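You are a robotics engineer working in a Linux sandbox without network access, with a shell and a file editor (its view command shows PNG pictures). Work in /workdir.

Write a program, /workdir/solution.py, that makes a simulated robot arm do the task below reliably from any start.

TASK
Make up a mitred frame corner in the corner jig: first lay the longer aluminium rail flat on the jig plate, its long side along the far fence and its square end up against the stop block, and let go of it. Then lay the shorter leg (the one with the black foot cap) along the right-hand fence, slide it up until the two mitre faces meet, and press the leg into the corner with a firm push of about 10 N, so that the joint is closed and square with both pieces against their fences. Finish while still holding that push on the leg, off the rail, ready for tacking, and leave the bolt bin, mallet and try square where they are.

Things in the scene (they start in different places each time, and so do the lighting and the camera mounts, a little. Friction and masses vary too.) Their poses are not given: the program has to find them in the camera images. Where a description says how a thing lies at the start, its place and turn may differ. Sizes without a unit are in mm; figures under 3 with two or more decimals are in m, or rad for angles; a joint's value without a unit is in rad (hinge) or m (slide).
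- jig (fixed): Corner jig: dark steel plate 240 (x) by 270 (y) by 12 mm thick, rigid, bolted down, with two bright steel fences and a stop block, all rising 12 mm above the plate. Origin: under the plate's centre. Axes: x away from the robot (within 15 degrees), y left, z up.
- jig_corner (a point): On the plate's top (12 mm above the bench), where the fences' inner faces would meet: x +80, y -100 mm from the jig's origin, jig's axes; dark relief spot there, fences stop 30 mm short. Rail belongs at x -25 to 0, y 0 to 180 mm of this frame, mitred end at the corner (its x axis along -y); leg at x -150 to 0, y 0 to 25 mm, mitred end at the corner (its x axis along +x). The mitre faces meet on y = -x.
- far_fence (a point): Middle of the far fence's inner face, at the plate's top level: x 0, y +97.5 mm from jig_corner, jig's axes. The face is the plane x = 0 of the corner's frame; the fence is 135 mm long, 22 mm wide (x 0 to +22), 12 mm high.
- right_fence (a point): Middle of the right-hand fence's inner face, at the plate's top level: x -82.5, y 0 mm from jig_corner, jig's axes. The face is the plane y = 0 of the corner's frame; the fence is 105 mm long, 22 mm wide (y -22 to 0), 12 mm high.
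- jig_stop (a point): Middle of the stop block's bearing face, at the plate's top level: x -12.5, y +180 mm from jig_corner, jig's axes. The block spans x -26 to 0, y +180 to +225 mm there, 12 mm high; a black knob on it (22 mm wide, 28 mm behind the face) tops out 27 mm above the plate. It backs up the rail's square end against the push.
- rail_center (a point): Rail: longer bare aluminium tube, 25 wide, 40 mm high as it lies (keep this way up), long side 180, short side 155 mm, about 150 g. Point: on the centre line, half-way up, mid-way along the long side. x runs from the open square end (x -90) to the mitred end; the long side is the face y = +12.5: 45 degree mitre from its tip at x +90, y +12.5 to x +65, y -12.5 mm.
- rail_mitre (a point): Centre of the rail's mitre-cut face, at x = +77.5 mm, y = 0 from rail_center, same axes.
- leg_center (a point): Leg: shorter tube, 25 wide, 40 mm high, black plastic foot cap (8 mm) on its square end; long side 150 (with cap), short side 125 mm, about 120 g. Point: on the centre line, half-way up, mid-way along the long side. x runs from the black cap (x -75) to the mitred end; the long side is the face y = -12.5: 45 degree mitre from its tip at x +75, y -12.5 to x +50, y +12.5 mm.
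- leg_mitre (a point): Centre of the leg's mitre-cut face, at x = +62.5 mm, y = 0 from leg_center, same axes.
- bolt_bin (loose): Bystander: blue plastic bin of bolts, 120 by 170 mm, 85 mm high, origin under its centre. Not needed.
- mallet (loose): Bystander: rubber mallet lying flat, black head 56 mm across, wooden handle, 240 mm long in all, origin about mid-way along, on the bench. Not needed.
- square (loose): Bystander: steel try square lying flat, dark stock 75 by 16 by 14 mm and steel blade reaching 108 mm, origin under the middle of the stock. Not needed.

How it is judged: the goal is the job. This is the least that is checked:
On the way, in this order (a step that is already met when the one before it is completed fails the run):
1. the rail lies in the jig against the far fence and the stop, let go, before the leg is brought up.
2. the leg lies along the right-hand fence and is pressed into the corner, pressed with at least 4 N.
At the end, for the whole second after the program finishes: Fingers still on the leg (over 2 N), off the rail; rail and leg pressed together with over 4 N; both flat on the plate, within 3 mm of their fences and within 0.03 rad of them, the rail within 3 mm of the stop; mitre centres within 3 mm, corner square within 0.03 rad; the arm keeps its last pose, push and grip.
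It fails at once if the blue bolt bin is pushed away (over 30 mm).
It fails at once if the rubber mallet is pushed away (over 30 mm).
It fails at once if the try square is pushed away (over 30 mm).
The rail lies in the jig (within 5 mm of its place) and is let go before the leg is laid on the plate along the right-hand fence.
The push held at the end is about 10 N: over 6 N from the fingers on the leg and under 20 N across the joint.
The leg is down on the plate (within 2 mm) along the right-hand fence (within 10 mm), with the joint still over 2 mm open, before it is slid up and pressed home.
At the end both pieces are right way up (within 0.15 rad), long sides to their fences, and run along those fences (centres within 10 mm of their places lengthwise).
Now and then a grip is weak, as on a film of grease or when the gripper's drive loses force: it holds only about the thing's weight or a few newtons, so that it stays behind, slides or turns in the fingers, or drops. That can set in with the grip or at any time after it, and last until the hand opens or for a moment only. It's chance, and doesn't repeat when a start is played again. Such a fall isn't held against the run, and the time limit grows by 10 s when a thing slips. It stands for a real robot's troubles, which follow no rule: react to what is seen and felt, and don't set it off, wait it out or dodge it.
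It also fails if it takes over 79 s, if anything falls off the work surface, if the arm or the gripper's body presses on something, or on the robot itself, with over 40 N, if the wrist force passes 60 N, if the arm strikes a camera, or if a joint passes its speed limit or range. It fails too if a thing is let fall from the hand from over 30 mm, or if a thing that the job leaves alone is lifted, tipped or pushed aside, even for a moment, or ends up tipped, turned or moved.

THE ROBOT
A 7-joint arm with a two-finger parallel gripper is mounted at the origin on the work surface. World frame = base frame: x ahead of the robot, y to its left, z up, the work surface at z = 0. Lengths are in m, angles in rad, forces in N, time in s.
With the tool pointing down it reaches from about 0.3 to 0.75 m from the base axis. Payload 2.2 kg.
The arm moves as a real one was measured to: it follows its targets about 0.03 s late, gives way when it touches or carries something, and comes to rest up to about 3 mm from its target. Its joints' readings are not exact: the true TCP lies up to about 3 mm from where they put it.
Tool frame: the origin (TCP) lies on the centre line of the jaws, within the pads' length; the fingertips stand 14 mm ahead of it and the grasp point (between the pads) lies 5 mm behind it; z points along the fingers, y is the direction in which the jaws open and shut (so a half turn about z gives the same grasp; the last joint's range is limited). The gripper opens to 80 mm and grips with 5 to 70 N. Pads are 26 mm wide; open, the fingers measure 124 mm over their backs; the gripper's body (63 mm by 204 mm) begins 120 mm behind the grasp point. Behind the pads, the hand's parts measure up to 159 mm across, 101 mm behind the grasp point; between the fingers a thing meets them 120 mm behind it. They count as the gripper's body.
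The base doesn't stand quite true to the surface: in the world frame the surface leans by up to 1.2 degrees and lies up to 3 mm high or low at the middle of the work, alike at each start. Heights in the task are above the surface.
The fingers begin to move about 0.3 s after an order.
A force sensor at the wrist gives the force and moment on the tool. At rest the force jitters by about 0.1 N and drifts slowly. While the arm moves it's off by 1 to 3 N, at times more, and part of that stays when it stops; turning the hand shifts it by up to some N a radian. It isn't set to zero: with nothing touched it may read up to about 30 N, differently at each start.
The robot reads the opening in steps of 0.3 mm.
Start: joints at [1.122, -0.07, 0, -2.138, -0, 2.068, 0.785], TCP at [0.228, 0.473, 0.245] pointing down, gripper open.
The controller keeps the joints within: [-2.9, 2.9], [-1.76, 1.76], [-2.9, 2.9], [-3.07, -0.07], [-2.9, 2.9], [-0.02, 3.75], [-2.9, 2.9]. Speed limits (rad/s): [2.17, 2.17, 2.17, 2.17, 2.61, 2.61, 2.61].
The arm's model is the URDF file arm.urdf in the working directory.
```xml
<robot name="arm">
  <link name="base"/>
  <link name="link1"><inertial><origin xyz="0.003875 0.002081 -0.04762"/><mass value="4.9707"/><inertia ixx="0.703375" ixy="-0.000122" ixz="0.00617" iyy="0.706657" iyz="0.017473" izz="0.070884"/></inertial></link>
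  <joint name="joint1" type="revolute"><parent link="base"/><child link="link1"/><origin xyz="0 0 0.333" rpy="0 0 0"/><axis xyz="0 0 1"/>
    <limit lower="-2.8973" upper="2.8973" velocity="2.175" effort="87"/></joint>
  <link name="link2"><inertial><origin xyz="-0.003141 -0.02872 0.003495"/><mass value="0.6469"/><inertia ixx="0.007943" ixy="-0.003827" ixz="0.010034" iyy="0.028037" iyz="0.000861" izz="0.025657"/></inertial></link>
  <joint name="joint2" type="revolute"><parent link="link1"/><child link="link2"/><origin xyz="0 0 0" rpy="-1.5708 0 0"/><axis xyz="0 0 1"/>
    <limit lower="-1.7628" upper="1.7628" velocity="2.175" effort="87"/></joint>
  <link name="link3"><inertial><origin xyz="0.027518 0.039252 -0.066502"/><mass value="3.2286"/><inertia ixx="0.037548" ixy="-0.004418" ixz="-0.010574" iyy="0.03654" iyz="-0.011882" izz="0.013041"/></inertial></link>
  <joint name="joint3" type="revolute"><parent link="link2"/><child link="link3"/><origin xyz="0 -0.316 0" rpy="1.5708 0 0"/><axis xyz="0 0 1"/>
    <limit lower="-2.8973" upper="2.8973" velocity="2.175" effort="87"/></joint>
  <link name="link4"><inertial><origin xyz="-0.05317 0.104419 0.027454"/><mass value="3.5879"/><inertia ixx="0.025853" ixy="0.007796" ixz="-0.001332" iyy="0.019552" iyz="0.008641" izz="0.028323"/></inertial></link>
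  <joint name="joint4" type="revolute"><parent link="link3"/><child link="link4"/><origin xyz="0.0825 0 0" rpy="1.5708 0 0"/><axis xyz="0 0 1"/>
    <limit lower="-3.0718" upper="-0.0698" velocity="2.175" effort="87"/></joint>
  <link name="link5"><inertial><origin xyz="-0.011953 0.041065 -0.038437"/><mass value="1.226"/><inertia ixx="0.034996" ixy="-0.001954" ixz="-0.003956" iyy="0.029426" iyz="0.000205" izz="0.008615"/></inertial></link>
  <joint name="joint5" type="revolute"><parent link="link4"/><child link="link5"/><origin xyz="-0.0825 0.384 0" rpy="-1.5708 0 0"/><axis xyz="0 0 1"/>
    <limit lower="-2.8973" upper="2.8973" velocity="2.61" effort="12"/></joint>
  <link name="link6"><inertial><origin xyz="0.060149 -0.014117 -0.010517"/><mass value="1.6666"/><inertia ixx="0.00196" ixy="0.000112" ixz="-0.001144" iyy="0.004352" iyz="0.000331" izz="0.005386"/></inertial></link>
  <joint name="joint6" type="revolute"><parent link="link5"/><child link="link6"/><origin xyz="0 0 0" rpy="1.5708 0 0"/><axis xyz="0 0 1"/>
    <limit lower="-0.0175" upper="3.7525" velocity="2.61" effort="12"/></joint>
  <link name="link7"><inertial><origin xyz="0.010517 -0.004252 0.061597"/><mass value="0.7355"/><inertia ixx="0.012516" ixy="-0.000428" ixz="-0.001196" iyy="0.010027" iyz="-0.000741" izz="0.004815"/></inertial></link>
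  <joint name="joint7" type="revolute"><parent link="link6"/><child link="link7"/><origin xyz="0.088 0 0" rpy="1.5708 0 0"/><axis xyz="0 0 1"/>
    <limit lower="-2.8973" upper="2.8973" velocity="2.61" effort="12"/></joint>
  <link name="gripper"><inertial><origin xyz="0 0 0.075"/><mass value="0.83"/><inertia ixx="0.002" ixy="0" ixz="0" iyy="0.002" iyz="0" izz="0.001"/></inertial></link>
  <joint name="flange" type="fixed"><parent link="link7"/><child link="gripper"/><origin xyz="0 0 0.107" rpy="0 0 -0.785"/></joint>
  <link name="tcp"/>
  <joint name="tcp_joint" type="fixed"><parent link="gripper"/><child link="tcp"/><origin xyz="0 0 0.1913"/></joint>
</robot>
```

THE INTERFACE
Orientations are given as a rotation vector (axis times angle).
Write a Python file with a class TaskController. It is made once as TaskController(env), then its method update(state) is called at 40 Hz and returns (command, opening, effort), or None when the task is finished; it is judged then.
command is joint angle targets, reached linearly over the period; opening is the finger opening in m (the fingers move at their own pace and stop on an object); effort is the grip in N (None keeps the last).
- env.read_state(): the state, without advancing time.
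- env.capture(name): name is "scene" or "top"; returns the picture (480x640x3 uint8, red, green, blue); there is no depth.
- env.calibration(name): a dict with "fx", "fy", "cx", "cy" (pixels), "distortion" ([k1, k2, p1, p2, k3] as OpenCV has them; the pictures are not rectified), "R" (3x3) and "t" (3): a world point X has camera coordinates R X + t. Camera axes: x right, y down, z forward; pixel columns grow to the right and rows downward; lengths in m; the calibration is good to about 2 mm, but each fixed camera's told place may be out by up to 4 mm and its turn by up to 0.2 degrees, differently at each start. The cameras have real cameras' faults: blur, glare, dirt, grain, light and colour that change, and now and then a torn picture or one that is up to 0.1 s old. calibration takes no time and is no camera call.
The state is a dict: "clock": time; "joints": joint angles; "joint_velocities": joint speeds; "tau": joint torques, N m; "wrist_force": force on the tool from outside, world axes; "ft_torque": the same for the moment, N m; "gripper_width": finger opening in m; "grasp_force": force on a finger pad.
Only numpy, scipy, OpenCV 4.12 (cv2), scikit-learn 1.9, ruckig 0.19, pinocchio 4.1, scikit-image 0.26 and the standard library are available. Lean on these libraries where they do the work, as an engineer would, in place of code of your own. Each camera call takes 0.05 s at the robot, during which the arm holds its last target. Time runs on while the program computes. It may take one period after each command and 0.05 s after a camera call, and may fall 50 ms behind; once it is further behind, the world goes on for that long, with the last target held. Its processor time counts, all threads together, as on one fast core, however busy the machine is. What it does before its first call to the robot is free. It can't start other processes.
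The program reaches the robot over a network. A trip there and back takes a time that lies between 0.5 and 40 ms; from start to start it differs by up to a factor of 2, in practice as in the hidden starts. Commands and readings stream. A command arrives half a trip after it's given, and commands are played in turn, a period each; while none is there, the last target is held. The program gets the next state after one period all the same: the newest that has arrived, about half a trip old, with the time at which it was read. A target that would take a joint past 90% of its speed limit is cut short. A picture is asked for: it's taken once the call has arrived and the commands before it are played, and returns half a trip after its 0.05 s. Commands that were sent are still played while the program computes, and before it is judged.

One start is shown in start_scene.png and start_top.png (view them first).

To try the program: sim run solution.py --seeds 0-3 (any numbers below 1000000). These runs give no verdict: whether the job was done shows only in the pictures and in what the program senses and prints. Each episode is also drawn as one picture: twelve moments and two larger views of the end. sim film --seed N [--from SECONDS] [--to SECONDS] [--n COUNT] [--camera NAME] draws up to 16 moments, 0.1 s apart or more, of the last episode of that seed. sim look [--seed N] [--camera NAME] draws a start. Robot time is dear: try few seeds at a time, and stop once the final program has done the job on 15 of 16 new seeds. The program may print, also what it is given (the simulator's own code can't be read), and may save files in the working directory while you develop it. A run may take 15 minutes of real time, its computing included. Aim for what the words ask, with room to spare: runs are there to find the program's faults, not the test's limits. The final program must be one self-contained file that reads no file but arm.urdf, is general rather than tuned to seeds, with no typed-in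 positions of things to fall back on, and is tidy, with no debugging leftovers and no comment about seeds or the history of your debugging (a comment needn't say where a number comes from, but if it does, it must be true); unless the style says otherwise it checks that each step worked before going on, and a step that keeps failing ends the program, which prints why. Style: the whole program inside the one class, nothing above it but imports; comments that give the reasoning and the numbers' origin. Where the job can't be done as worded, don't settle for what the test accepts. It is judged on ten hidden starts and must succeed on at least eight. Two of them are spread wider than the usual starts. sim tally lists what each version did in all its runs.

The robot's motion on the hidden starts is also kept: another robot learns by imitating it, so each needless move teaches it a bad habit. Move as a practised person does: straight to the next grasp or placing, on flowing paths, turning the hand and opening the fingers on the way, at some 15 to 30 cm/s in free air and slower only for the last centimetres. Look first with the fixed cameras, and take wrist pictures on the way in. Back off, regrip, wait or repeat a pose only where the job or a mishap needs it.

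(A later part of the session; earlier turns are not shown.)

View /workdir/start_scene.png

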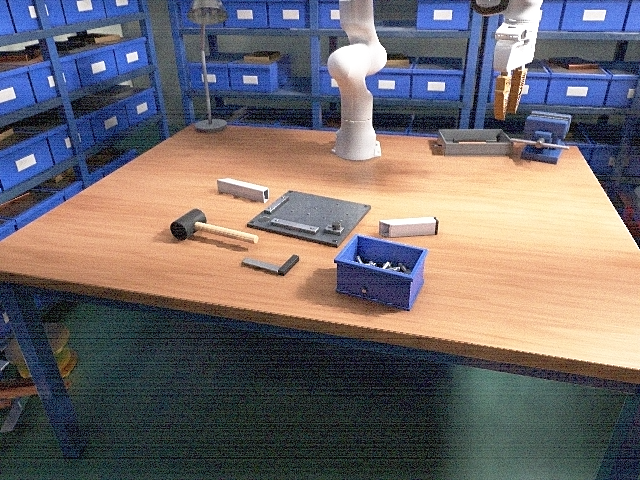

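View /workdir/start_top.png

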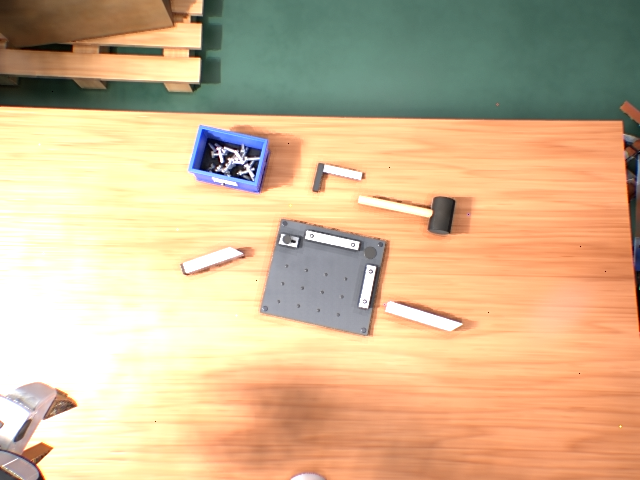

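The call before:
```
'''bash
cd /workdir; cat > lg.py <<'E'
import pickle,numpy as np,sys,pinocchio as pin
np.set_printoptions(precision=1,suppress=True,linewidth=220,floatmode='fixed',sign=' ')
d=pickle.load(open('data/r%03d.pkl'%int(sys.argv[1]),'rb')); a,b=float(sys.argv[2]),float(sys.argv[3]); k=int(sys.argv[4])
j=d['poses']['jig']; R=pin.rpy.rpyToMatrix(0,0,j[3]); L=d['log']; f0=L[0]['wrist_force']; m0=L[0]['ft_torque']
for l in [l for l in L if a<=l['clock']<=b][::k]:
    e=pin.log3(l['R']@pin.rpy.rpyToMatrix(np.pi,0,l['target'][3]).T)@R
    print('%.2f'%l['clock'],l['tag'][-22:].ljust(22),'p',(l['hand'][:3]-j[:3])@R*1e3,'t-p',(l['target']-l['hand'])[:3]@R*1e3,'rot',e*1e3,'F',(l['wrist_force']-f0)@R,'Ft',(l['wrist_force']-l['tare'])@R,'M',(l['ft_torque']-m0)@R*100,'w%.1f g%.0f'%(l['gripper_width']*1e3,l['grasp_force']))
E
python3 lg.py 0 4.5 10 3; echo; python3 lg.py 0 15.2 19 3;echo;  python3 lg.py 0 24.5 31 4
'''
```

```text
4.52 fit_rail/pick/follow   p [ -98.6 -230.7   66.3] t-p [-0.6  1.0 -5.8] rot [-1.8 -2.6 -2.5] F [-0.2 -0.1  0.3] Ft [-0.3 -0.0  0.4] M [ 2.8 -7.1 -0.4] w56.1 g0
4.59 fit_rail/pick/follow   p [ -99.5 -229.3   63.3] t-p [  0.3  -0.3 -11.3] rot [ 0.4  0.7 -1.3] F [-0.0  0.4  1.0] Ft [-0.1  0.5  1.0] M [10.3 -2.0 -0.1] w56.1 g0
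4.67 fit_rail/pick/follow   p [-100.1 -228.9   55.4] t-p [  0.9  -0.7 -12.3] rot [ 1.2  2.2 -1.2] F [-0.1 -1.1  0.8] Ft [-0.2 -1.1  0.8] M [ 6.6 -2.4 -0.1] w56.1 g0
4.74 fit_rail/pick/follow   p [-100.0 -229.1   43.8] t-p [ 0.8 -0.6 -7.5] rot [ 0.9  1.8 -1.3] F [ 0.1 -0.8  0.3] Ft [-0.1 -0.7  0.4] M [ 5.0 -3.5 -1.1] w56.1 g0
4.82 fit_rail/pick/follow   p [ -99.8 -229.2   33.3] t-p [ 0.6 -0.5  0.1] rot [ 0.5  1.2 -1.3] F [-0.3 -0.2 -2.1] Ft [-0.4 -0.1 -2.1] M [ 5.1 -3.2  0.0] w56.1 g0
4.89 fit_rail/pick/follow   p [ -99.4 -229.4   28.7] t-p [ 0.2 -0.2  4.3] rot [-0.3 -0.3 -1.3] F [-0.3 -0.1 -1.8] Ft [-0.4  0.0 -1.7] M [ 5.0 -1.8 -0.9] w56.1 g0
4.97 t_rail/pick/await_grip p [ -98.5 -229.9   30.1] t-p [-0.7  0.2  2.9] rot [-1.6 -2.8 -1.3] F [-0.1  0.1  0.0] Ft [-0.2  0.1  0.0] M [ 4.7 -5.3 -1.3] w56.1 g0
5.04 t_rail/pick/await_grip p [ -97.9 -230.2   32.5] t-p [-1.3  0.5  0.5] rot [-2.5 -4.7 -1.3] F [-0.4 -0.4  0.3] Ft [-0.5 -0.4  0.4] M [ 4.9 -6.2  0.4] w56.1 g0
5.12 t_rail/pick/await_grip p [ -98.4 -229.9   33.1] t-p [-0.9  0.3 -0.1] rot [-1.7 -3.1 -1.3] F [-0.6 -0.1 -0.0] Ft [-0.7 -0.1  0.0] M [ 5.1 -4.9 -0.1] w52.1 g0
5.19 t_rail/pick/await_grip p [ -98.7 -229.8   32.8] t-p [-0.6  0.1  0.2] rot [-1.3 -2.4 -1.3] F [-0.5 -0.3 -0.1] Ft [-0.6 -0.2 -0.1] M [ 5.4 -2.2 -0.3] w45.0 g0
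5.27 t_rail/pick/await_grip p [ -98.7 -229.8   32.8] t-p [-0.6  0.1  0.2] rot [-1.3 -2.4 -1.3] F [-0.2 -0.2  0.1] Ft [-0.3 -0.1  0.1] M [ 4.2 -4.4 -0.8] w38.0 g0
5.34 t_rail/pick/await_grip p [ -98.7 -229.8   32.8] t-p [-0.5  0.1  0.2] rot [-1.2 -2.2 -1.3] F [-0.5  0.0  0.2] Ft [-0.6  0.1  0.2] M [ 9.1 -5.1 -3.4] w30.2 g0
5.42 t_rail/pick/await_grip p [ -98.8 -229.8   32.7] t-p [-0.4  0.1  0.3] rot [-1.1 -2.1 -1.4] F [-0.4  0.0 -0.2] Ft [-0.6  0.1 -0.2] M [ 3.3 -4.5 -1.1] w23.2 g28
5.49 _rail/lay/carry/follow p [ -98.8 -229.8   32.7] t-p [-0.4  0.1  0.4] rot [-1.1 -2.1 -1.4] F [-0.5  0.1  1.2] Ft [-0.6  0.1  1.2] M [ 8.7  5.5  1.3] w22.8 g45
5.57 _rail/lay/carry/follow p [ -98.8 -229.8   32.7] t-p [-0.4  0.1  2.1] rot [-1.1 -2.1 -1.4] F [-0.6 -0.0  1.0] Ft [-0.7  0.0  1.0] M [ 9.2  4.6  0.7] w22.8 g45
5.64 _rail/lay/carry/follow p [ -98.7 -229.8   32.9] t-p [-0.4  0.4  7.5] rot [-1.3 -2.3  0.8] F [-0.6 -0.1 -2.0] Ft [-0.7 -0.0 -2.0] M [ 8.0 -0.6 -0.1] w22.8 g45
5.72 _rail/lay/carry/follow p [ -98.4 -230.0   35.2] t-p [-0.4  2.0 14.4] rot [-1.8 -3.2 15.3] F [ 0.1 -0.9 -3.0] Ft [-0.0 -0.8 -2.9] M [ 7.3 -3.5  1.5] w22.8 g45
5.79 _rail/lay/carry/follow p [ -97.9 -229.9   43.4] t-p [-0.0  5.6 17.1] rot [-2.3 -4.6 36.4] F [ 0.2 -1.9 -2.5] Ft [ 0.1 -1.8 -2.5] M [-1.1 -1.0  1.7] w22.8 g45
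5.87 _rail/lay/carry/follow p [ -97.0 -227.8   56.9] t-p [  0.6   9.4  13.6] rot [-2.1 -5.6 57.8] F [ 0.2 -2.7 -1.7] Ft [ 0.1 -2.7 -1.7] M [-9.6  1.1  3.0] w22.8 g45
5.94 _rail/lay/carry/follow p [ -95.5 -222.1   71.1] t-p [  1.1  11.9   6.5] rot [-1.3 -5.0 79.7] F [ 1.1 -0.5  1.0] Ft [ 1.0 -0.5  1.1] M [-10.9  -3.5   3.4] w22.8 g45
6.02 _rail/lay/carry/follow p [ -93.5 -212.7   80.3] t-p [  1.6  12.5   0.1] rot [ 0.5 -3.8 96.7] F [-0.3 -0.3  1.7] Ft [-0.4 -0.2  1.7] M [-3.5 -3.0  3.5] w22.8 g45
6.09 _rail/lay/carry/follow p [ -91.3 -201.3   82.5] t-p [ 2.1 11.7 -1.7] rot [  2.0  -2.1 102.1] F [ 0.7  0.9  0.4] Ft [ 0.6  0.9  0.4] M [ -4.3 -11.9   2.6] w22.8 g45
6.17 _rail/lay/carry/follow p [ -89.4 -189.5   80.1] t-p [  2.9  10.5   0.6] rot [   3.8    1.6  101.9] F [-0.9 -0.8 -0.8] Ft [-1.0 -0.7 -0.8] M [ 5.6  0.8  1.7] w22.8 g45
6.24 _rail/lay/carry/follow p [ -86.6 -178.7   78.0] t-p [  2.7  10.3   2.7] rot [   3.6    1.6  101.9] F [-1.0 -0.5 -1.3] Ft [-1.1 -0.5 -1.3] M [ 2.6  2.5  3.1] w22.8 g45
6.32 _rail/lay/carry/follow p [ -83.4 -168.7   77.8] t-p [  2.1  11.0   2.9] rot [   3.0    0.4  101.7] F [-0.9 -1.8 -0.5] Ft [-1.0 -1.8 -0.5] M [-4.9 -0.7  3.8] w22.8 g45
6.39 _rail/lay/carry/follow p [ -80.6 -158.5   78.7] t-p [  2.1  11.4   2.1] rot [   2.8    0.1  101.7] F [ 0.4 -0.4 -1.7] Ft [ 0.3 -0.4 -1.7] M [-7.4  1.8  4.4] w22.8 g45
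6.47 _rail/lay/carry/follow p [ -78.2 -147.7   79.3] t-p [  2.3  11.3   1.4] rot [   2.8    0.3  101.8] F [-0.4 -1.4 -1.3] Ft [-0.5 -1.3 -1.3] M [-5.8  5.3  5.4] w22.8 g45
6.54 _rail/lay/carry/follow p [ -75.9 -136.7   79.3] t-p [  2.7  10.9   1.5] rot [   3.2    1.5  101.8] F [-0.4 -2.0 -1.3] Ft [-0.5 -2.0 -1.3] M [-3.7  8.8  6.2] w22.8 g45
6.62 _rail/lay/carry/follow p [ -73.3 -125.9   78.9] t-p [  2.8  10.8   1.9] rot [   3.3    2.0  101.8] F [ 0.4  0.0 -1.6] Ft [ 0.3  0.1 -1.6] M [-3.4 10.9  7.5] w22.8 g45
6.69 _rail/lay/carry/follow p [ -70.5 -115.4   78.7] t-p [  2.6  10.9   2.1] rot [   3.2    1.8  101.8] F [ 3.7  0.4 -0.6] Ft [ 3.6  0.5 -0.5] M [-5.6  9.8  8.1] w22.8 g45
6.77 _rail/lay/carry/follow p [ -67.9 -104.9   78.7] t-p [  2.6  11.1   2.0] rot [   3.1    1.8  101.7] F [ 1.1 -1.0 -2.0] Ft [ 1.0 -0.9 -2.0] M [-7.8 14.1  9.7] w22.8 g45
6.84 _rail/lay/carry/follow p [-65.3 -94.3  78.8] t-p [  2.7  11.1   1.9] rot [   3.1    1.7  101.7] F [ 2.4 -1.2  0.0] Ft [ 2.2 -1.1  0.1] M [-6.9 15.4 11.6] w22.8 g45
6.92 _rail/lay/carry/follow p [-62.9 -83.5  78.8] t-p [  3.0  10.9   1.9] rot [   3.1    1.7  101.8] F [-0.7 -0.9 -0.1] Ft [-0.8 -0.8 -0.1] M [-5.1 17.7 13.7] w22.8 g45
6.99 _rail/lay/carry/follow p [-60.7 -72.7  78.8] t-p [  3.4  10.8   1.9] rot [   3.1    1.8  101.7] F [ 1.7 -1.0 -0.5] Ft [ 1.6 -1.0 -0.5] M [-3.5 19.8 14.7] w22.8 g45
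7.07 _rail/lay/carry/follow p [-58.5 -62.0  79.0] t-p [  3.9  10.7   1.7] rot [   3.1    1.4  101.7] F [ 0.7 -1.3 -0.6] Ft [ 0.6 -1.3 -0.6] M [-3.6 22.4 15.5] w22.8 g45
7.14 _rail/lay/carry/follow p [-56.0 -51.4  79.5] t-p [  4.0  10.8   1.2] rot [   2.8    0.1  101.7] F [ 0.5 -0.3  0.9] Ft [ 0.4 -0.2  0.9] M [-3.1 25.4 17.0] w22.8 g45
7.22 _rail/lay/carry/follow p [-53.2 -40.8  79.9] t-p [  3.9  10.8   0.8] rot [  2.6  -1.5 101.6] F [ 0.3 -0.2 -1.5] Ft [ 0.2 -0.1 -1.5] M [-0.1 27.2 18.2] w22.8 g45
7.29 _rail/lay/carry/follow p [-50.4 -30.2  79.8] t-p [  3.8  10.8   1.0] rot [  2.7  -2.1 101.6] F [ 0.4 -1.7 -1.9] Ft [ 0.3 -1.6 -1.9] M [-1.0 27.3 20.3] w22.8 g45
7.37 _rail/lay/carry/follow p [-47.8 -19.5  79.3] t-p [  3.8  10.8   1.4] rot [  2.9  -1.7 101.6] F [ 1.8 -1.0 -1.2] Ft [ 1.7 -0.9 -1.2] M [  1.8  30.3  21.4] w22.8 g45
7.44 _rail/lay/carry/follow p [-45.0  -8.9  79.2] t-p [  3.7  10.8   1.5] rot [  3.0  -1.8 101.5] F [-0.4  0.2 -2.1] Ft [-0.5  0.3 -2.0] M [  3.5  29.8  21.4] w22.8 g45
7.52 _rail/lay/carry/follow p [-42.3   1.7  79.4] t-p [  3.7  10.8   1.3] rot [  3.1  -2.1 101.5] F [ 1.2 -1.6 -1.5] Ft [ 1.1 -1.5 -1.5] M [  4.6  31.0  24.4] w22.8 g45
7.59 _rail/lay/carry/follow p [-39.7  12.4  79.6] t-p [  3.7  10.8   1.2] rot [  3.2  -2.1 101.5] F [ 1.0 -1.8 -1.9] Ft [ 0.9 -1.8 -1.8] M [  6.5  31.7  24.8] w22.8 g45
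7.67 _rail/lay/carry/follow p [-37.0  23.0  79.6] t-p [  3.7  10.8   1.1] rot [  3.4  -2.2 101.5] F [-0.6 -2.0 -2.7] Ft [-0.7 -2.0 -2.7] M [  8.8  32.5  26.0] w22.8 g45
7.74 _rail/lay/carry/follow p [-34.3  33.7  79.5] t-p [  3.7  10.8   1.2] rot [  3.5  -2.4 101.4] F [-0.0 -1.4 -1.2] Ft [-0.2 -1.3 -1.2] M [ 11.2  32.0  25.8] w22.8 g45
7.82 _rail/lay/carry/follow p [-31.6  44.3  79.4] t-p [  3.6  10.7   1.3] rot [  3.7  -2.5 100.3] F [ 0.8 -0.5 -2.0] Ft [ 0.7 -0.4 -2.0] M [ 11.6  31.4  26.0] w22.8 g45
7.89 _rail/lay/carry/follow p [-28.9  54.9  79.4] t-p [ 3.3  9.6  1.3] rot [ 3.8 -2.7 89.8] F [ 1.2 -0.5 -0.4] Ft [ 1.1 -0.5 -0.4] M [ 15.7  31.8  26.3] w22.8 g45
7.97 _rail/lay/carry/follow p [-26.4  65.1  79.5] t-p [ 2.6  6.9  0.4] rot [ 3.8 -2.7 69.4] F [ 0.4 -1.3 -0.9] Ft [ 0.3 -1.3 -0.9] M [ 24.3  30.4  24.7] w23.5 g18
8.04 _rail/lay/carry/follow p [-24.4  73.6  79.2] t-p [ 1.9  3.5 -3.0] rot [ 3.8 -2.6 47.7] F [ 0.2 -1.2 -1.2] Ft [ 0.1 -1.2 -1.1] M [ 34.1  27.9  24.7] w23.5 g13
8.12 _rail/lay/carry/follow p [-23.6  79.2  76.7] t-p [ 1.9  0.9 -6.4] rot [ 3.7 -0.3 25.9] F [-0.1 -1.1  0.2] Ft [-0.2 -1.0  0.2] M [ 29.2  25.1  24.5] w21.5 g45
8.19 _rail/lay/carry/follow p [-23.7  81.6  71.1] t-p [ 2.2 -0.7 -6.3] rot [ 3.5  3.4  7.0] F [-0.2 -0.6 -0.3] Ft [-0.3 -0.6 -0.3] M [ 29.6  32.3  23.8] w21.5 g45
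8.27 _rail/lay/carry/follow p [-23.1  81.9  63.6] t-p [ 1.6 -0.9 -2.9] rot [ 3.4  3.1 -0.4] F [ 0.8 -2.0 -1.9] Ft [ 0.7 -1.9 -1.9] M [ 21.2  27.8  25.2] w21.5 g45
8.34 /touch_down/touch_down p [-22.5  81.6  57.7] t-p [ 1.0 -0.6 -0.3] rot [ 3.2  2.0 -1.0] F [ 0.0 -3.2 -0.1] Ft [-0.4 -2.0  0.8] M [ 20.8  32.5  27.9] w21.5 g45
8.42 /touch_down/touch_down p [-22.0  81.4  55.6] t-p [ 0.5 -0.4 -0.8] rot [ 3.1  0.6 -1.3] F [-0.1 -2.8  0.9] Ft [-0.3 -1.3  1.3] M [ 28.4  42.7  30.2] w21.5 g45
8.49 /touch_down/touch_down p [-22.0  81.4  55.4] t-p [ 0.5 -0.4 -2.8] rot [ 3.1  0.5 -1.4] F [-0.0 -2.5  1.7] Ft [-0.1 -1.2  2.2] M [ 31.2  41.5  29.5] w21.5 g45
8.57 /touch_down/touch_down p [-21.9  81.4  54.6] t-p [ 0.4 -0.4 -3.6] rot [ 3.1  0.5 -1.4] F [ 0.5 -3.0  2.1] Ft [ 0.3 -1.4  2.9] M [ 22.5  36.1  28.1] w21.5 g45
8.64 recover/carry/follow   p [-21.7  81.3  52.7] t-p [ 0.2 -0.3 -2.0] rot [ 3.1  0.0 -1.5] F [ 0.3 -4.1  3.0] Ft [ 0.1 -2.5  3.5] M [ 26.0  37.8  28.7] w21.5 g45
8.72 recover/carry/follow   p [-21.5  81.2  51.4] t-p [-0.0 -0.2  1.0] rot [ 3.2 -0.6 -1.7] F [ 0.1 -3.4  3.6] Ft [-0.1 -1.8  4.1] M [ 31.8  44.1  30.1] w21.5 g45
8.79 recover/carry/follow   p [-21.1  81.3  52.0] t-p [-0.4 -0.3  5.8] rot [ 3.3 -1.7 -1.7] F [-0.1 -1.6  2.2] Ft [-0.2  0.0  2.8] M [ 76.3  61.4  33.7] w21.5 g45
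8.87 recover/carry/follow   p [-20.4  81.7  55.0] t-p [-2.0 -0.4 10.6] rot [ 3.7 -4.0 -1.1] F [-0.2 -1.6 -1.1] Ft [-0.3  0.0 -0.5] M [ 62.3  34.1  27.8] w21.5 g45
8.94 recover/carry/follow   p [-20.5  81.8  61.6] t-p [-5.7  0.8 11.8] rot [ 3.8 -4.1 -0.9] F [ 0.0 -3.3 -2.9] Ft [-0.1 -1.6 -2.3] M [ 13.9  20.7  25.8] w21.5 g45
9.02 recover/carry/follow   p [-22.9  82.2  70.7] t-p [-11.3   3.3   8.1] rot [ 3.7 -2.1 -0.5] F [ 1.6 -2.9 -0.8] Ft [ 1.5 -1.3 -0.2] M [ 11.6  11.3  26.9] w21.5 g45
9.09 recover/carry/follow   p [-29.5  84.2  78.9] t-p [-16.6   5.4   1.7] rot [ 3.6 -0.2 -0.5] F [ 1.6 -4.4  0.9] Ft [ 1.4 -2.8  1.5] M [  6.8   3.2  27.5] w21.5 g45
9.17 recover/carry/follow   p [-42.4  88.6  82.2] t-p [-18.3   6.0  -1.4] rot [ 3.1  4.9 -0.1] F [ 2.2 -3.1 -0.3] Ft [ 2.1 -1.5  0.3] M [  9.6  12.3  26.1] w21.5 g45
9.24 recover/carry/follow   p [-58.7  94.7  80.7] t-p [-17.0   5.1  -0.1] rot [ 2.6  8.5  0.5] F [ 0.7 -1.9 -2.0] Ft [ 0.6 -0.3 -1.5] M [ 18.8  27.2  25.6] w21.5 g45
9.32 recover/carry/follow   p [-74.6 101.0  78.3] t-p [-14.1   3.4   0.7] rot [ 2.3  7.0  0.7] F [ 0.2 -2.0 -2.6] Ft [ 0.1 -0.3 -2.1] M [ 26.1  33.9  26.8] w21.5 g45
9.39 recover/carry/follow   p [-88.9 105.9  77.0] t-p [-9.1  1.7 -2.7] rot [ 2.2  5.2  0.7] F [-1.7 -2.4 -0.3] Ft [-1.8 -0.8  0.3] M [ 27.4  44.3  26.3] w21.5 g45
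9.47 recover/carry/follow   p [-99.7 109.0  75.0] t-p [-3.6  0.4 -6.6] rot [ 2.1  4.4  0.4] F [-0.8 -2.4  0.3] Ft [-0.9 -0.7  0.9] M [ 26.5  48.8  25.6] w21.5 g45
9.54 recover/carry/follow   p [-105.8  110.3   69.5] t-p [ 0.9 -0.4 -6.2] rot [ 1.9  3.9  0.1] F [-0.5 -1.6 -2.0] Ft [-0.6  0.0 -1.5] M [ 26.9  46.7  26.3] w21.5 g45
9.62 /touch_down/touch_down p [-107.7  110.4   62.6] t-p [ 2.7 -0.4 -3.0] rot [ 1.9  3.0 -0.2] F [ 0.6 -2.0 -1.4] Ft [-0.8  1.4 -0.3] M [ 18.7  42.9  25.5] w21.5 g45
9.69 /touch_down/touch_down p [-106.8  110.2   57.3] t-p [ 1.8 -0.2 -0.9] rot [ 1.9  1.7 -0.7] F [ 0.4 -2.6 -0.5] Ft [-0.3 -0.5  0.6] M [ 24.5  39.1  28.2] w21.5 g45
9.77 /touch_down/touch_down p [-105.7  110.1   55.2] t-p [ 0.7 -0.1 -1.2] rot [ 2.0  0.4 -1.0] F [-0.0 -2.6  1.2] Ft [ 0.1 -0.5  2.2] M [ 29.7  41.8  31.5] w21.5 g45
9.84 /touch_down/touch_down p [-105.5  110.1   54.7] t-p [ 0.5 -0.1 -2.6] rot [ 2.0  0.3 -1.0] F [-0.0 -3.0  2.3] Ft [ 0.4 -1.0  3.3] M [ 25.0  44.1  29.4] w21.5 g45
9.92 recover/release        p [-105.4  110.1   54.0] t-p [ 0.4 -0.1 -1.9] rot [ 2.0 -0.0 -1.1] F [-0.0 -2.9  2.3] Ft [ 0.3 -0.9  3.3] M [ 24.4  37.8  28.6] w21.5 g45
9.99 recover/release        p [-105.2  110.0   53.0] t-p [ 0.2 -0.0 -1.0] rot [ 2.0 -0.4 -1.3] F [-0.3 -2.9  2.6] Ft [ 0.0 -1.0  3.6] M [ 25.9  42.1  28.6] w21.5 g45

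15.22 _rail/lay/carry/follow p [-34.9  85.4  76.7] t-p [ 6.3 -1.1 -0.6] rot [ 0.6 -4.3 -2.8] F [ 2.1 -2.6 -2.4] Ft [ 2.4 -0.7 -1.4] M [ 10.7   9.0  26.9] w22.2 g45
15.29 _rail/lay/carry/follow p [-27.2  82.8  73.9] t-p [ 1.3  0.3 -3.6] rot [ 0.5 -3.0 -2.9] F [ 1.5 -2.3 -1.4] Ft [ 1.9 -0.3 -0.5] M [ 10.7   7.5  27.5] w22.2 g45
15.37 _rail/lay/carry/follow p [-25.2  82.2  70.1] t-p [-0.3  0.8 -5.4] rot [ 0.2  0.2 -2.8] F [ 1.9 -3.0 -0.6] Ft [ 2.2 -1.0  0.3] M [ 12.8  13.0  26.7] w22.2 g45
15.44 _rail/lay/carry/follow p [-26.4  82.5  64.3] t-p [ 0.9  0.5 -3.7] rot [ 0.2  4.1 -2.3] F [ 0.7 -2.1 -0.9] Ft [ 1.0 -0.2  0.1] M [ 21.3  34.0  25.8] w22.2 g45
15.52 /touch_down/touch_down p [-26.5  82.7  58.9] t-p [ 1.0  0.3 -1.5] rot [ 0.4  2.9 -2.0] F [-0.5 -2.3 -1.8] Ft [-0.0  0.2 -1.3] M [ 22.2  31.2  26.7] w22.2 g45
15.59 /touch_down/touch_down p [-26.1  82.7  55.2] t-p [ 0.6  0.3 -0.5] rot [ 0.4  1.5 -2.0] F [ 0.7 -2.5 -1.7] Ft [-0.3 -0.1 -0.5] M [ 22.1  27.6  26.9] w22.2 g45
15.67 /touch_down/touch_down p [-26.1  82.7  53.2] t-p [ 0.6  0.3 -0.6] rot [ 0.4  1.5 -2.0] F [ 0.9 -2.0 -1.7] Ft [-0.4  0.6 -0.6] M [ 22.2  29.6  26.5] w22.2 g45
15.74 /touch_down/touch_down p [-26.1  82.7  51.9] t-p [ 0.6  0.3 -0.9] rot [ 0.4  1.7 -2.0] F [ 1.0 -1.9 -1.0] Ft [-0.3  0.7  0.4] M [ 21.5  29.1  26.0] w22.2 g45
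15.82 /touch_down/touch_down p [-26.1  82.7  50.4] t-p [ 0.6  0.3 -0.8] rot [ 0.4  1.7 -2.0] F [ 0.5 -2.1 -1.2] Ft [-0.5  0.5  0.2] M [ 20.9  29.0  26.5] w22.2 g45
15.89 /touch_down/touch_down p [-26.1  82.7  48.9] t-p [ 0.6  0.3 -0.3] rot [ 0.4  1.7 -2.1] F [ 0.6 -2.1 -1.6] Ft [-0.3  0.6 -0.3] M [ 21.1  29.3  26.8] w22.2 g45
15.97 /touch_down/touch_down p [-26.0  82.7  47.6] t-p [ 0.5  0.3 -0.1] rot [ 0.3  1.6 -2.1] F [ 0.3 -1.9 -1.7] Ft [-0.4  0.5  0.0] M [ 21.0  29.1  25.8] w22.2 g45
16.04 /touch_down/touch_down p [-26.0  82.7  46.7] t-p [ 0.5  0.3 -0.2] rot [ 0.3  1.5 -2.1] F [ 0.7 -2.4 -1.2] Ft [-0.1 -0.2  0.5] M [ 20.8  28.5  26.5] w22.2 g45
16.12 /touch_down/touch_down p [-26.0  82.6  45.9] t-p [ 0.5  0.4 -0.5] rot [ 0.3  1.5 -2.1] F [ 0.6 -2.1 -1.1] Ft [-0.2  0.1  0.4] M [ 20.3  29.5  26.3] w22.2 g45
16.19 /touch_down/touch_down p [-26.0  82.6  44.9] t-p [ 0.5  0.4 -0.5] rot [ 0.3  1.6 -2.1] F [ 0.6 -2.2 -1.2] Ft [-0.1 -0.1  0.3] M [ 18.6  29.6  26.8] w22.2 g45
16.27 nce/slide/slide/comply p [-25.9  82.6  44.7] t-p [ 0.9  0.4 -0.7] rot [ 0.4  1.0 -2.1] F [-0.1 -2.4  1.7] Ft [-0.8 -0.4  3.3] M [ 21.8  46.0  26.1] w22.2 g45
16.34 nce/slide/slide/comply p [-25.8  82.7  44.7] t-p [ 2.2  0.3 -0.7] rot [ 0.4  0.9 -2.1] F [-0.5 -2.3  1.7] Ft [-1.2 -0.2  3.3] M [ 19.6  54.2  25.8] w22.2 g45
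16.42 nce/slide/slide/comply p [-25.2  82.7  44.7] t-p [ 3.0  0.3 -0.7] rot [ 0.4  0.2 -2.1] F [-0.8 -2.9  1.6] Ft [-1.5 -0.9  3.2] M [ 20.2  53.2  26.4] w22.2 g45
16.49 nce/slide/slide/comply p [-23.4  82.8  44.7] t-p [ 2.5  0.2 -0.6] rot [ 0.6 -1.5 -2.1] F [-0.5 -2.2  2.0] Ft [-1.2 -0.1  3.6] M [ 19.0  57.9  26.8] w22.2 g45
16.57 nce/slide/slide/comply p [-21.4  83.0  44.7] t-p [ 1.9  0.0 -0.5] rot [ 0.7 -2.9 -2.1] F [-0.5 -2.2  2.3] Ft [-1.2 -0.1  3.9] M [ 17.9  58.1  27.1] w22.2 g45
16.64 nce/slide/slide/comply p [-20.1  83.1  44.7] t-p [ 1.9 -0.1 -0.5] rot [ 0.7 -2.6 -2.1] F [-0.4 -2.1  2.0] Ft [-1.1 -0.0  3.5] M [ 18.6  53.3  26.5] w22.2 g45
16.72 nce/slide/slide/comply p [-18.8  83.2  44.7] t-p [ 2.0 -0.2 -0.5] rot [ 0.7 -2.6 -2.0] F [-0.7 -1.7  1.8] Ft [-1.4  0.3  3.4] M [ 18.3  56.0  26.3] w22.2 g45
16.79 nce/slide/slide/comply p [-17.5  83.3  44.7] t-p [ 2.1 -0.3 -0.5] rot [ 0.7 -2.6 -2.0] F [-0.5 -2.3  1.5] Ft [-1.2 -0.2  3.0] M [ 19.6  53.7  26.4] w22.2 g45
16.87 nce/slide/slide/comply p [-16.2  83.3  44.7] t-p [ 2.1 -0.3 -0.4] rot [ 0.7 -2.6 -2.1] F [-0.2 -2.2  1.8] Ft [-0.9 -0.2  3.3] M [ 19.9  53.6  26.6] w22.2 g45
16.94 nce/slide/slide/comply p [-14.8  83.4  44.7] t-p [ 2.0 -0.4 -0.4] rot [ 0.7 -2.6 -2.2] F [-1.3 -2.8  2.4] Ft [-2.0 -0.7  4.0] M [ 11.7  85.7  33.7] w22.2 g45
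17.02 nce/slide/slide/comply p [-14.5  83.3  44.8] t-p [ 3.0 -0.3 -0.4] rot [ 0.5  0.1 -1.3] F [-2.1 -2.5  2.3] Ft [-2.7 -0.4  3.9] M [  14.2  102.9   37.7] w22.2 g45
17.09 nce/slide/slide/comply p [-14.3  83.3  44.8] t-p [ 4.2 -0.3 -0.3] rot [ 0.3  2.8 -1.2] F [-3.6 -2.4  3.2] Ft [-4.3 -0.4  4.8] M [  18.3  150.8   36.1] w22.2 g45
17.17 nce/slide/slide/comply p [-14.1  83.3  44.9] t-p [ 5.4 -0.3 -0.2] rot [ 0.2  5.5 -1.2] F [-5.2 -2.3  3.7] Ft [-5.9 -0.2  5.3] M [  18.4  196.2   37.5] w22.2 g45
17.24 ome/slide/slide/comply p [-13.9  83.3  44.9] t-p [ 4.9  0.7 -0.0] rot [-0.0  8.3 -1.2] F [-6.0 -2.4  3.7] Ft [-6.7 -0.3  5.3] M [  19.1  229.3   34.4] w22.2 g45
17.32 ome/slide/slide/comply p [-13.9  83.4  45.0] t-p [ 4.5  2.0  0.1] rot [-0.1  9.6 -1.2] F [-5.7 -3.1  3.1] Ft [-6.4 -1.0  4.6] M [ -2.3 220.1  33.4] w22.2 g45
17.39 ome/slide/slide/comply p [-13.9  83.5  45.0] t-p [ 4.1  3.2  0.2] rot [-0.1  9.6 -1.0] F [-5.4 -4.9  3.0] Ft [-6.1 -2.8  4.6] M [-54.3 212.8  34.0] w22.2 g45
17.47 ome/slide/slide/comply p [-14.0  83.9  45.0] t-p [ 3.9  4.1  0.3] rot [-0.1  9.6 -0.3] F [-4.8 -5.0  2.4] Ft [-5.5 -2.9  3.9] M [-51.6 192.6  31.1] w22.2 g45
17.54 ome/slide/slide/comply p [-14.0  85.5  45.0] t-p [ 3.7  4.0  0.3] rot [-0.1  9.3  0.2] F [-4.0 -3.8  0.9] Ft [-4.7 -1.8  2.4] M [-34.2 164.3  30.2] w22.2 g45
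17.62 ome/slide/slide/comply p [-14.0  87.7  45.0] t-p [ 3.5  3.0  0.2] rot [-0.1  8.8  0.4] F [-3.6 -3.0  0.7] Ft [-4.3 -0.9  2.3] M [-23.0 152.8  29.3] w22.2 g45
17.69 ome/slide/slide/comply p [-14.0  89.7  45.0] t-p [ 3.4  2.4  0.2] rot [-0.1  8.4  0.4] F [-4.0 -3.5  1.0] Ft [-4.7 -1.4  2.5] M [-19.3 147.8  28.6] w22.2 g45
17.77 ome/slide/slide/comply p [-14.0  89.9  45.0] t-p [ 3.2  3.5  0.2] rot [-0.8  8.2  0.6] F [-3.8 -4.8  1.3] Ft [-4.5 -2.7  2.8] M [-50.8 151.4  35.5] w22.2 g45
17.84 ome/slide/slide/comply p [-14.1  90.1  45.0] t-p [ 3.1  4.7  0.1] rot [-0.8  8.2  0.4] F [-3.5 -6.6  1.4] Ft [-4.2 -4.5  2.9] M [-114.0  145.3   38.3] w22.2 g45
17.92 me/rest_on_stop/comply p [-14.1  90.2  45.0] t-p [ 2.9  5.4  0.2] rot [-1.4  8.2  0.3] F [-3.4 -8.0  1.4] Ft [-4.1 -6.0  2.9] M [-157.1  141.7   36.7] w22.2 g45
17.99 me/rest_on_stop/comply p [-14.1  90.2  45.0] t-p [ 2.6  4.9  0.4] rot [-2.8  8.1  0.3] F [-3.4 -8.5  1.5] Ft [-4.0 -6.4  3.0] M [-169.3  141.6   36.6] w22.2 g45
18.07 me/rest_on_stop/comply p [-14.1  90.1  45.0] t-p [ 2.4  4.5  0.6] rot [-3.1  8.1  0.2] F [-3.3 -7.7  1.7] Ft [-4.0 -5.6  3.3] M [-144.5  139.4   36.9] w22.2 g45
18.14 me/rest_on_stop/comply p [-14.1  90.1  44.9] t-p [ 2.1  4.1  0.8] rot [-3.1  8.1  0.2] F [-3.2 -7.5  2.0] Ft [-3.9 -5.5  3.5] M [-133.7  138.0   37.2] w22.2 g45
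18.22 fit_rail/release       p [-14.1  90.1  44.9] t-p [ 2.0  3.8  0.9] rot [-3.1  8.1  0.2] F [-3.2 -7.1  2.0] Ft [-3.9 -5.0  3.6] M [-120.7  140.0   37.6] w22.2 g45
18.29 fit_rail/release       p [-14.1  90.1  44.9] t-p [ 2.0  3.9  0.9] rot [-3.1  7.9  0.2] F [-3.0 -6.8  1.8] Ft [-3.7 -4.8  3.4] M [-117.2  135.4   36.6] w22.2 g45
18.37 fit_rail/release       p [-14.1  90.1  44.9] t-p [ 2.0  3.9  0.9] rot [-3.1  7.6  0.2] F [-3.1 -7.0  1.8] Ft [-3.8 -4.9  3.4] M [-116.8  134.6   36.2] w22.2 g45
18.44 fit_rail/release       p [-14.1  90.1  44.9] t-p [ 2.0  3.9  0.9] rot [-3.1  7.6  0.2] F [-2.9 -6.8  1.7] Ft [-3.6 -4.8  3.2] M [-116.2  133.5   36.2] w22.2 g45
18.52 fit_rail/release       p [-14.1  90.1  44.9] t-p [ 2.0  3.9  0.9] rot [-3.1  7.6  0.2] F [-3.0 -6.9  1.8] Ft [-3.7 -4.9  3.3] M [-116.6  134.5   36.7] w22.2 g45
18.59 fit_rail/release       p [-14.0  90.1  44.9] t-p [ 1.9  3.8  0.9] rot [-3.0  7.3  0.2] F [-2.9 -6.3  1.2] Ft [-3.6 -4.2  2.7] M [-104.1  124.5   31.8] w24.5 g6
18.67 fit_rail/release       p [-12.3  91.9  45.4] t-p [ 0.2  2.1  0.4] rot [-0.7  1.2  0.3] F [ 0.7 -2.7 -0.1] Ft [ 0.1 -0.7  1.5] M [ 19.7  22.4  26.3] w30.6 g0
18.74 fit_leg/pick/follow    p [-11.6  94.0  45.7] t-p [-0.5 -0.1  0.2] rot [ 0.2 -1.8  0.9] F [ 0.1 -1.9  0.6] Ft [-0.5  0.1  2.1] M [ 28.7  31.9  26.1] w38.0 g0
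18.82 fit_leg/pick/follow    p [-11.7  94.5  45.6] t-p [-0.4 -0.6  1.2] rot [ 0.2 -1.6  0.7] F [ 0.1 -1.7  0.1] Ft [-0.6  0.4  1.6] M [ 21.8  30.9  25.9] w45.4 g0
18.89 fit_leg/pick/follow    p [-11.7  94.1  45.7] t-p [-0.4 -0.2  5.3] rot [ 0.2 -1.7  0.1] F [ 0.4 -2.1 -0.2] Ft [-0.3 -0.1  1.3] M [ 20.0  32.2  26.1] w52.4 g0
18.97 fit_leg/pick/follow    p [-11.2  94.0  47.3] t-p [-1.0 -0.1 11.2] rot [ 0.3 -3.4 -0.2] F [ 0.2 -2.1 -2.0] Ft [-0.5 -0.0 -0.4] M [ 21.9  29.5  26.3] w55.4 g0

24.52 t_leg/lay/carry/follow p [-102.9   21.5   69.5] t-p [ 1.9 -0.0 -5.1] rot [ 0.2  5.5  0.1] F [ 0.8 -2.4 -1.3] Ft [ 0.2 -0.4  0.2] M [-2.3 21.5 14.2] w22.2 g45
24.62 /touch_down/touch_down p [-102.4   21.4   58.4] t-p [ 1.4  0.1  0.7] rot [ 0.1  4.5  0.0] F [ 1.5 -0.3 -2.7] Ft [ 0.2  1.1 -1.8] M [-3.0 21.8 13.4] w22.2 g45
24.72 /touch_down/touch_down p [-101.7   21.4   55.9] t-p [ 0.7  0.1 -0.7] rot [-0.0  2.8  0.0] F [ 0.8 -0.9 -1.6] Ft [-0.5  0.3 -1.4] M [-4.6 18.8 13.2] w22.2 g45
24.82 /touch_down/touch_down p [-102.0   21.4   54.9] t-p [ 1.0  0.1 -2.6] rot [-0.0  3.1  0.0] F [ 0.7 -0.8 -1.1] Ft [-0.3  0.3 -0.9] M [-3.5 19.9 13.6] w22.2 g45
24.92 /touch_down/touch_down p [-102.3   21.4   51.3] t-p [ 1.3  0.1 -1.2] rot [-0.0  3.7 -0.0] F [ 1.1 -0.5 -1.6] Ft [ 0.3  0.2 -0.2] M [-3.7 21.5 12.7] w22.2 g45
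25.02 /touch_down/touch_down p [-102.1   21.4   48.2] t-p [ 1.1  0.1  0.4] rot [-0.1  3.3 -0.0] F [ 1.1 -1.0 -1.9] Ft [ 0.2 -0.1 -0.2] M [-4.3 19.9 13.5] w22.2 g45
25.12 /touch_down/touch_down p [-102.0   21.3   47.1] t-p [ 1.0  0.2  0.1] rot [-0.1  2.9 -0.0] F [ 1.1 -0.9 -1.6] Ft [ 0.1 -0.2 -0.0] M [-4.0 20.3 13.4] w22.2 g45
25.22 /touch_down/touch_down p [-102.0   21.3   46.6] t-p [ 1.0  0.2 -0.8] rot [-0.1  3.0 -0.0] F [ 1.4 -0.9 -0.8] Ft [ 0.5 -0.3  0.7] M [-2.6 21.1 12.2] w22.2 g45
25.32 /touch_down/touch_down p [-102.0   21.3   45.1] t-p [ 1.0  0.2 -0.7] rot [-0.1  3.3 -0.0] F [ 1.0 -1.0 -1.2] Ft [-0.1 -0.2  0.4] M [-3.0 21.1 12.9] w22.2 g45
25.42 nce/slide/slide/comply p [-101.8   21.3   44.3] t-p [ 0.8 -0.8 -0.0] rot [-0.2  2.5 -0.1] F [ 0.5 -0.4  1.3] Ft [-0.6  0.3  3.0] M [  0.9  38.6  11.9] w22.2 g45
25.52 nce/slide/slide/comply p [-101.7   20.9   44.3] t-p [ 0.7 -2.3 -0.1] rot [-0.2  2.2 -0.8] F [ 1.4 -0.2 -0.3] Ft [ 0.3  0.5  1.3] M [ 11.7  21.4  14.2] w22.2 g45
25.62 nce/slide/slide/comply p [-101.7   19.1   44.3] t-p [ 0.7 -2.2 -0.3] rot [-0.2  1.9 -2.6] F [ 1.5 -0.3  0.2] Ft [ 0.3  0.3  1.9] M [ 12.3  20.1  12.2] w22.2 g45
25.72 nce/slide/slide/comply p [-101.7   16.7   44.3] t-p [ 0.7 -1.7 -0.4] rot [-0.1  1.6 -2.6] F [ 0.5 -0.1  0.7] Ft [-0.6  0.6  2.3] M [ 11.2  20.6  12.3] w22.2 g45
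25.82 nce/slide/slide/comply p [-101.7   15.1   44.3] t-p [ 0.7 -1.8 -0.4] rot [-0.1  1.5 -2.5] F [ 0.9 -0.3  0.8] Ft [-0.3  0.4  2.5] M [ 13.1  20.4  13.0] w22.2 g45
25.92 nce/slide/slide/comply p [-101.8   13.6   44.3] t-p [ 0.8 -2.1 -0.5] rot [-0.1  1.4 -2.4] F [ 1.2  0.2  0.8] Ft [ 0.0  0.8  2.4] M [ 15.0  21.2  12.7] w22.2 g45
26.02 nce/slide/slide/comply p [-101.8   11.8   44.3] t-p [ 0.8 -2.1 -0.5] rot [-0.1  1.2 -2.5] F [ 1.0 -0.2  1.3] Ft [-0.2  0.5  2.9] M [ 17.4  19.6  12.8] w22.2 g45
26.12 nce/slide/slide/comply p [-101.9    9.8   44.3] t-p [ 0.9 -2.0 -0.5] rot [-0.1  1.1 -2.5] F [ 1.6 -0.3  1.3] Ft [ 0.4  0.4  3.0] M [ 16.6  20.2  13.2] w22.2 g45
26.22 nce/slide/slide/comply p [-101.8    9.0   44.3] t-p [ 0.8 -2.9 -0.6] rot [ 0.2  0.9 -2.6] F [ 0.7  1.8  1.6] Ft [-0.5  2.5  3.2] M [ 69.0  32.0   5.6] w22.2 g45
26.32 nce/slide/slide/comply p [-101.8    8.8   44.3] t-p [ 0.8 -4.5 -0.5] rot [ 0.5  0.9 -2.4] F [ 0.9  4.1  1.7] Ft [-0.3  4.8  3.4] M [ 146.3   30.9    5.3] w22.2 g45
26.42 ome/slide/slide/comply p [-101.8    8.7   44.3] t-p [ 1.4 -5.1 -0.4] rot [ 2.2  0.7 -2.2] F [ 0.5  6.1  2.8] Ft [-0.7  6.8  4.4] M [ 211.8   47.4    5.9] w22.2 g45
26.52 ome/slide/slide/comply p [-101.7    8.7   44.4] t-p [ 4.5 -4.6 -0.3] rot [ 3.2  0.8 -2.1] F [-1.6  5.6  2.8] Ft [-2.8  6.3  4.4] M [ 185.6   96.9    3.7] w22.2 g45
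26.62 ome/slide/slide/comply p [-100.0    8.7   44.4] t-p [ 6.9 -4.2 -0.3] rot [ 3.4  2.6 -1.9] F [-2.8  5.2  2.3] Ft [-3.9  5.9  3.9] M [ 175.1  106.8    3.7] w22.2 g45
26.72 ome/slide/slide/comply p [-94.8   8.7  44.4] t-p [ 5.6 -3.8 -0.1] rot [ 3.5  1.3 -1.5] F [-1.7  4.5  2.5] Ft [-2.8  5.2  4.1] M [ 164.3   95.9    2.2] w22.2 g45
26.82 ome/slide/slide/comply p [-90.4   8.7  44.4] t-p [ 5.2 -3.5 -0.0] rot [ 3.7  1.7 -1.1] F [-2.0  4.0  2.0] Ft [-3.1  4.7  3.6] M [ 156.1   90.6    1.7] w22.2 g45
26.92 ome/slide/slide/comply p [-86.8   8.7  44.4] t-p [ 3.4 -3.2  0.0] rot [ 3.9  1.7 -0.8] F [-1.0  4.6  1.9] Ft [-2.2  5.2  3.5] M [ 147.5   86.2    0.9] w22.2 g45
27.02 ome/slide/slide/comply p [-84.8   8.7  44.4] t-p [ 3.2 -3.0  0.1] rot [ 4.0  1.9 -0.8] F [-0.8  3.5  1.9] Ft [-2.0  4.2  3.6] M [ 137.3   83.0    1.7] w22.2 g45
27.12 ome/slide/slide/comply p [-83.4   8.8  44.4] t-p [ 3.6 -2.8  0.1] rot [ 4.0  1.6 -0.8] F [-0.6  3.9  1.0] Ft [-1.7  4.6  2.7] M [ 126.2   80.3    2.2] w22.2 g45
27.22 ome/slide/slide/comply p [-81.5   8.8  44.4] t-p [ 3.5 -2.7  0.1] rot [ 4.0  1.1 -0.8] F [-0.9  3.0  1.4] Ft [-2.1  3.7  3.0] M [ 115.2   77.8    3.4] w22.2 g45
27.32 ome/slide/slide/comply p [-79.5   8.8  44.4] t-p [ 3.3 -2.5  0.1] rot [ 4.0  1.1 -0.8] F [-0.4  3.3  1.0] Ft [-1.6  4.0  2.7] M [ 107.9   75.0    4.4] w22.2 g45
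27.42 ome/slide/slide/comply p [-77.7   8.8  44.4] t-p [ 3.3 -2.4  0.1] rot [ 4.1  1.0 -0.8] F [-0.8  2.6  1.5] Ft [-2.0  3.3  3.2] M [ 99.4  72.0   4.0] w22.2 g45
27.52 ome/slide/slide/comply p [-75.9   8.8  44.4] t-p [ 3.3 -2.3  0.1] rot [ 4.1  0.8 -0.8] F [-0.3  3.0  1.7] Ft [-1.5  3.7  3.3] M [ 93.7  71.3   5.2] w22.2 g45
27.62 ome/slide/slide/comply p [-74.0   8.8  44.4] t-p [ 3.2 -2.2  0.1] rot [ 4.1  0.7 -0.9] F [-0.5  2.5  1.6] Ft [-1.7  3.2  3.3] M [ 87.8  70.4   5.0] w22.2 g45
27.72 ome/slide/slide/comply p [-73.7   8.9  44.4] t-p [ 4.7 -2.2  0.2] rot [ 4.4  4.5 -0.9] F [-3.5  2.0  2.6] Ft [-4.6  2.6  4.3] M [  69.8  152.1    5.6] w22.2 g45
27.82 ome/press_joint/comply p [-73.6   8.9  44.5] t-p [ 5.7 -2.2  0.3] rot [ 4.6  7.9 -1.0] F [-5.3  1.8  3.2] Ft [-6.4  2.4  4.9] M [  63.9  206.3    4.7] w22.2 g45
27.92 ome/press_joint/comply p [-73.5   8.9  44.5] t-p [ 6.0 -2.3  0.5] rot [ 4.8 10.5 -1.0] F [-5.9  1.4  3.0] Ft [-7.0  2.1  4.7] M [  59.7  223.7    5.2] w22.2 g45
28.02 ome/press_joint/comply p [-73.5   8.9  44.5] t-p [ 6.3 -2.4  0.7] rot [ 4.8 10.9 -1.0] F [-6.4  1.6  2.7] Ft [-7.5  2.2  4.3] M [  57.6  232.0    5.2] w22.2 g45
28.12 ome/press_joint/comply p [-73.4   8.9  44.5] t-p [ 6.6 -2.4  0.8] rot [ 4.8 11.2 -1.0] F [-6.7  1.5  2.6] Ft [-7.8  2.1  4.3] M [  57.6  237.9    5.2] w22.2 g45
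28.22 ome/press_joint/comply p [-73.4   8.9  44.5] t-p [ 6.8 -2.4  0.9] rot [ 4.9 11.9 -1.0] F [-7.0  1.6  2.6] Ft [-8.2  2.3  4.2] M [  59.1  247.4    4.9] w22.2 g45
28.32 ome/press_joint/comply p [-73.3   8.9  44.6] t-p [ 7.0 -2.5  1.0] rot [ 4.9 12.5 -1.0] F [-7.2  1.7  2.3] Ft [-8.4  2.4  4.0] M [  60.1  253.2    4.7] w22.2 g45
28.42 ome/press_joint/comply p [-73.3   8.9  44.6] t-p [ 7.2 -2.5  1.1] rot [ 4.9 12.9 -1.0] F [-7.5  1.6  2.6] Ft [-8.7  2.3  4.2] M [  61.7  258.3    5.0] w22.2 g45
28.52 ome/press_joint/comply p [-73.3   8.9  44.6] t-p [ 7.4 -2.5  1.2] rot [ 5.0 13.3 -1.0] F [-7.4  1.4  2.2] Ft [-8.6  2.1  3.9] M [  61.7  260.9    4.7] w22.2 g45
28.62 ome/press_joint/comply p [-73.3   8.9  44.7] t-p [ 7.5 -2.6  1.3] rot [ 5.0 13.7 -1.0] F [-7.5  1.7  2.1] Ft [-8.7  2.4  3.7] M [  63.0  267.6    5.4] w22.2 g45
28.72 ome/press_joint/comply p [-73.2   8.9  44.7] t-p [ 7.6 -2.6  1.3] rot [ 5.0 14.0 -1.0] F [-7.6  1.8  2.2] Ft [-8.8  2.5  3.9] M [  65.0  271.9    3.8] w22.2 g45
28.82 ome/press_joint/comply p [-73.2   8.9  44.7] t-p [ 7.8 -2.6  1.4] rot [ 5.0 14.3 -1.1] F [-7.7  1.6  1.9] Ft [-8.9  2.3  3.5] M [  64.1  276.0    3.7] w22.2 g45
28.92 ome/press_joint/comply p [-73.2   8.9  44.7] t-p [ 7.9 -2.6  1.4] rot [ 5.0 14.6 -1.0] F [-8.0  1.6  1.9] Ft [-9.1  2.3  3.5] M [  65.7  279.3    3.6] w22.2 g45
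29.02 ome/press_joint/comply p [-73.2   8.9  44.7] t-p [ 8.0 -2.6  1.5] rot [ 5.1 14.9 -1.1] F [-8.0  1.9  2.3] Ft [-9.1  2.6  4.0] M [  65.3  284.0    3.1] w22.2 g45
29.12 ome/press_joint/comply p [-73.1   8.9  44.8] t-p [ 8.1 -2.7  1.5] rot [ 5.1 15.1 -1.1] F [-8.0  1.8  1.9] Ft [-9.1  2.5  3.5] M [  65.9  285.5    2.7] w22.2 g45
29.22 ome/press_joint/comply p [-73.1   8.9  44.8] t-p [ 8.2 -2.7  1.6] rot [ 5.1 15.3 -1.1] F [-8.1  1.7  1.6] Ft [-9.3  2.4  3.3] M [  66.5  288.9    4.0] w22.2 g45
29.32 ome/press_joint/comply p [-73.1   8.9  44.8] t-p [ 8.2 -2.7  1.6] rot [ 5.1 15.5 -1.1] F [-8.3  1.8  2.0] Ft [-9.5  2.5  3.6] M [  67.2  291.5    3.8] w22.2 g45
29.42 ome/press_joint/comply p [-73.1   8.9  44.8] t-p [ 8.3 -2.7  1.6] rot [ 5.1 15.7 -1.1] F [-8.2  1.8  1.8] Ft [-9.4  2.5  3.5] M [  67.6  291.1    3.8] w22.2 g45
```

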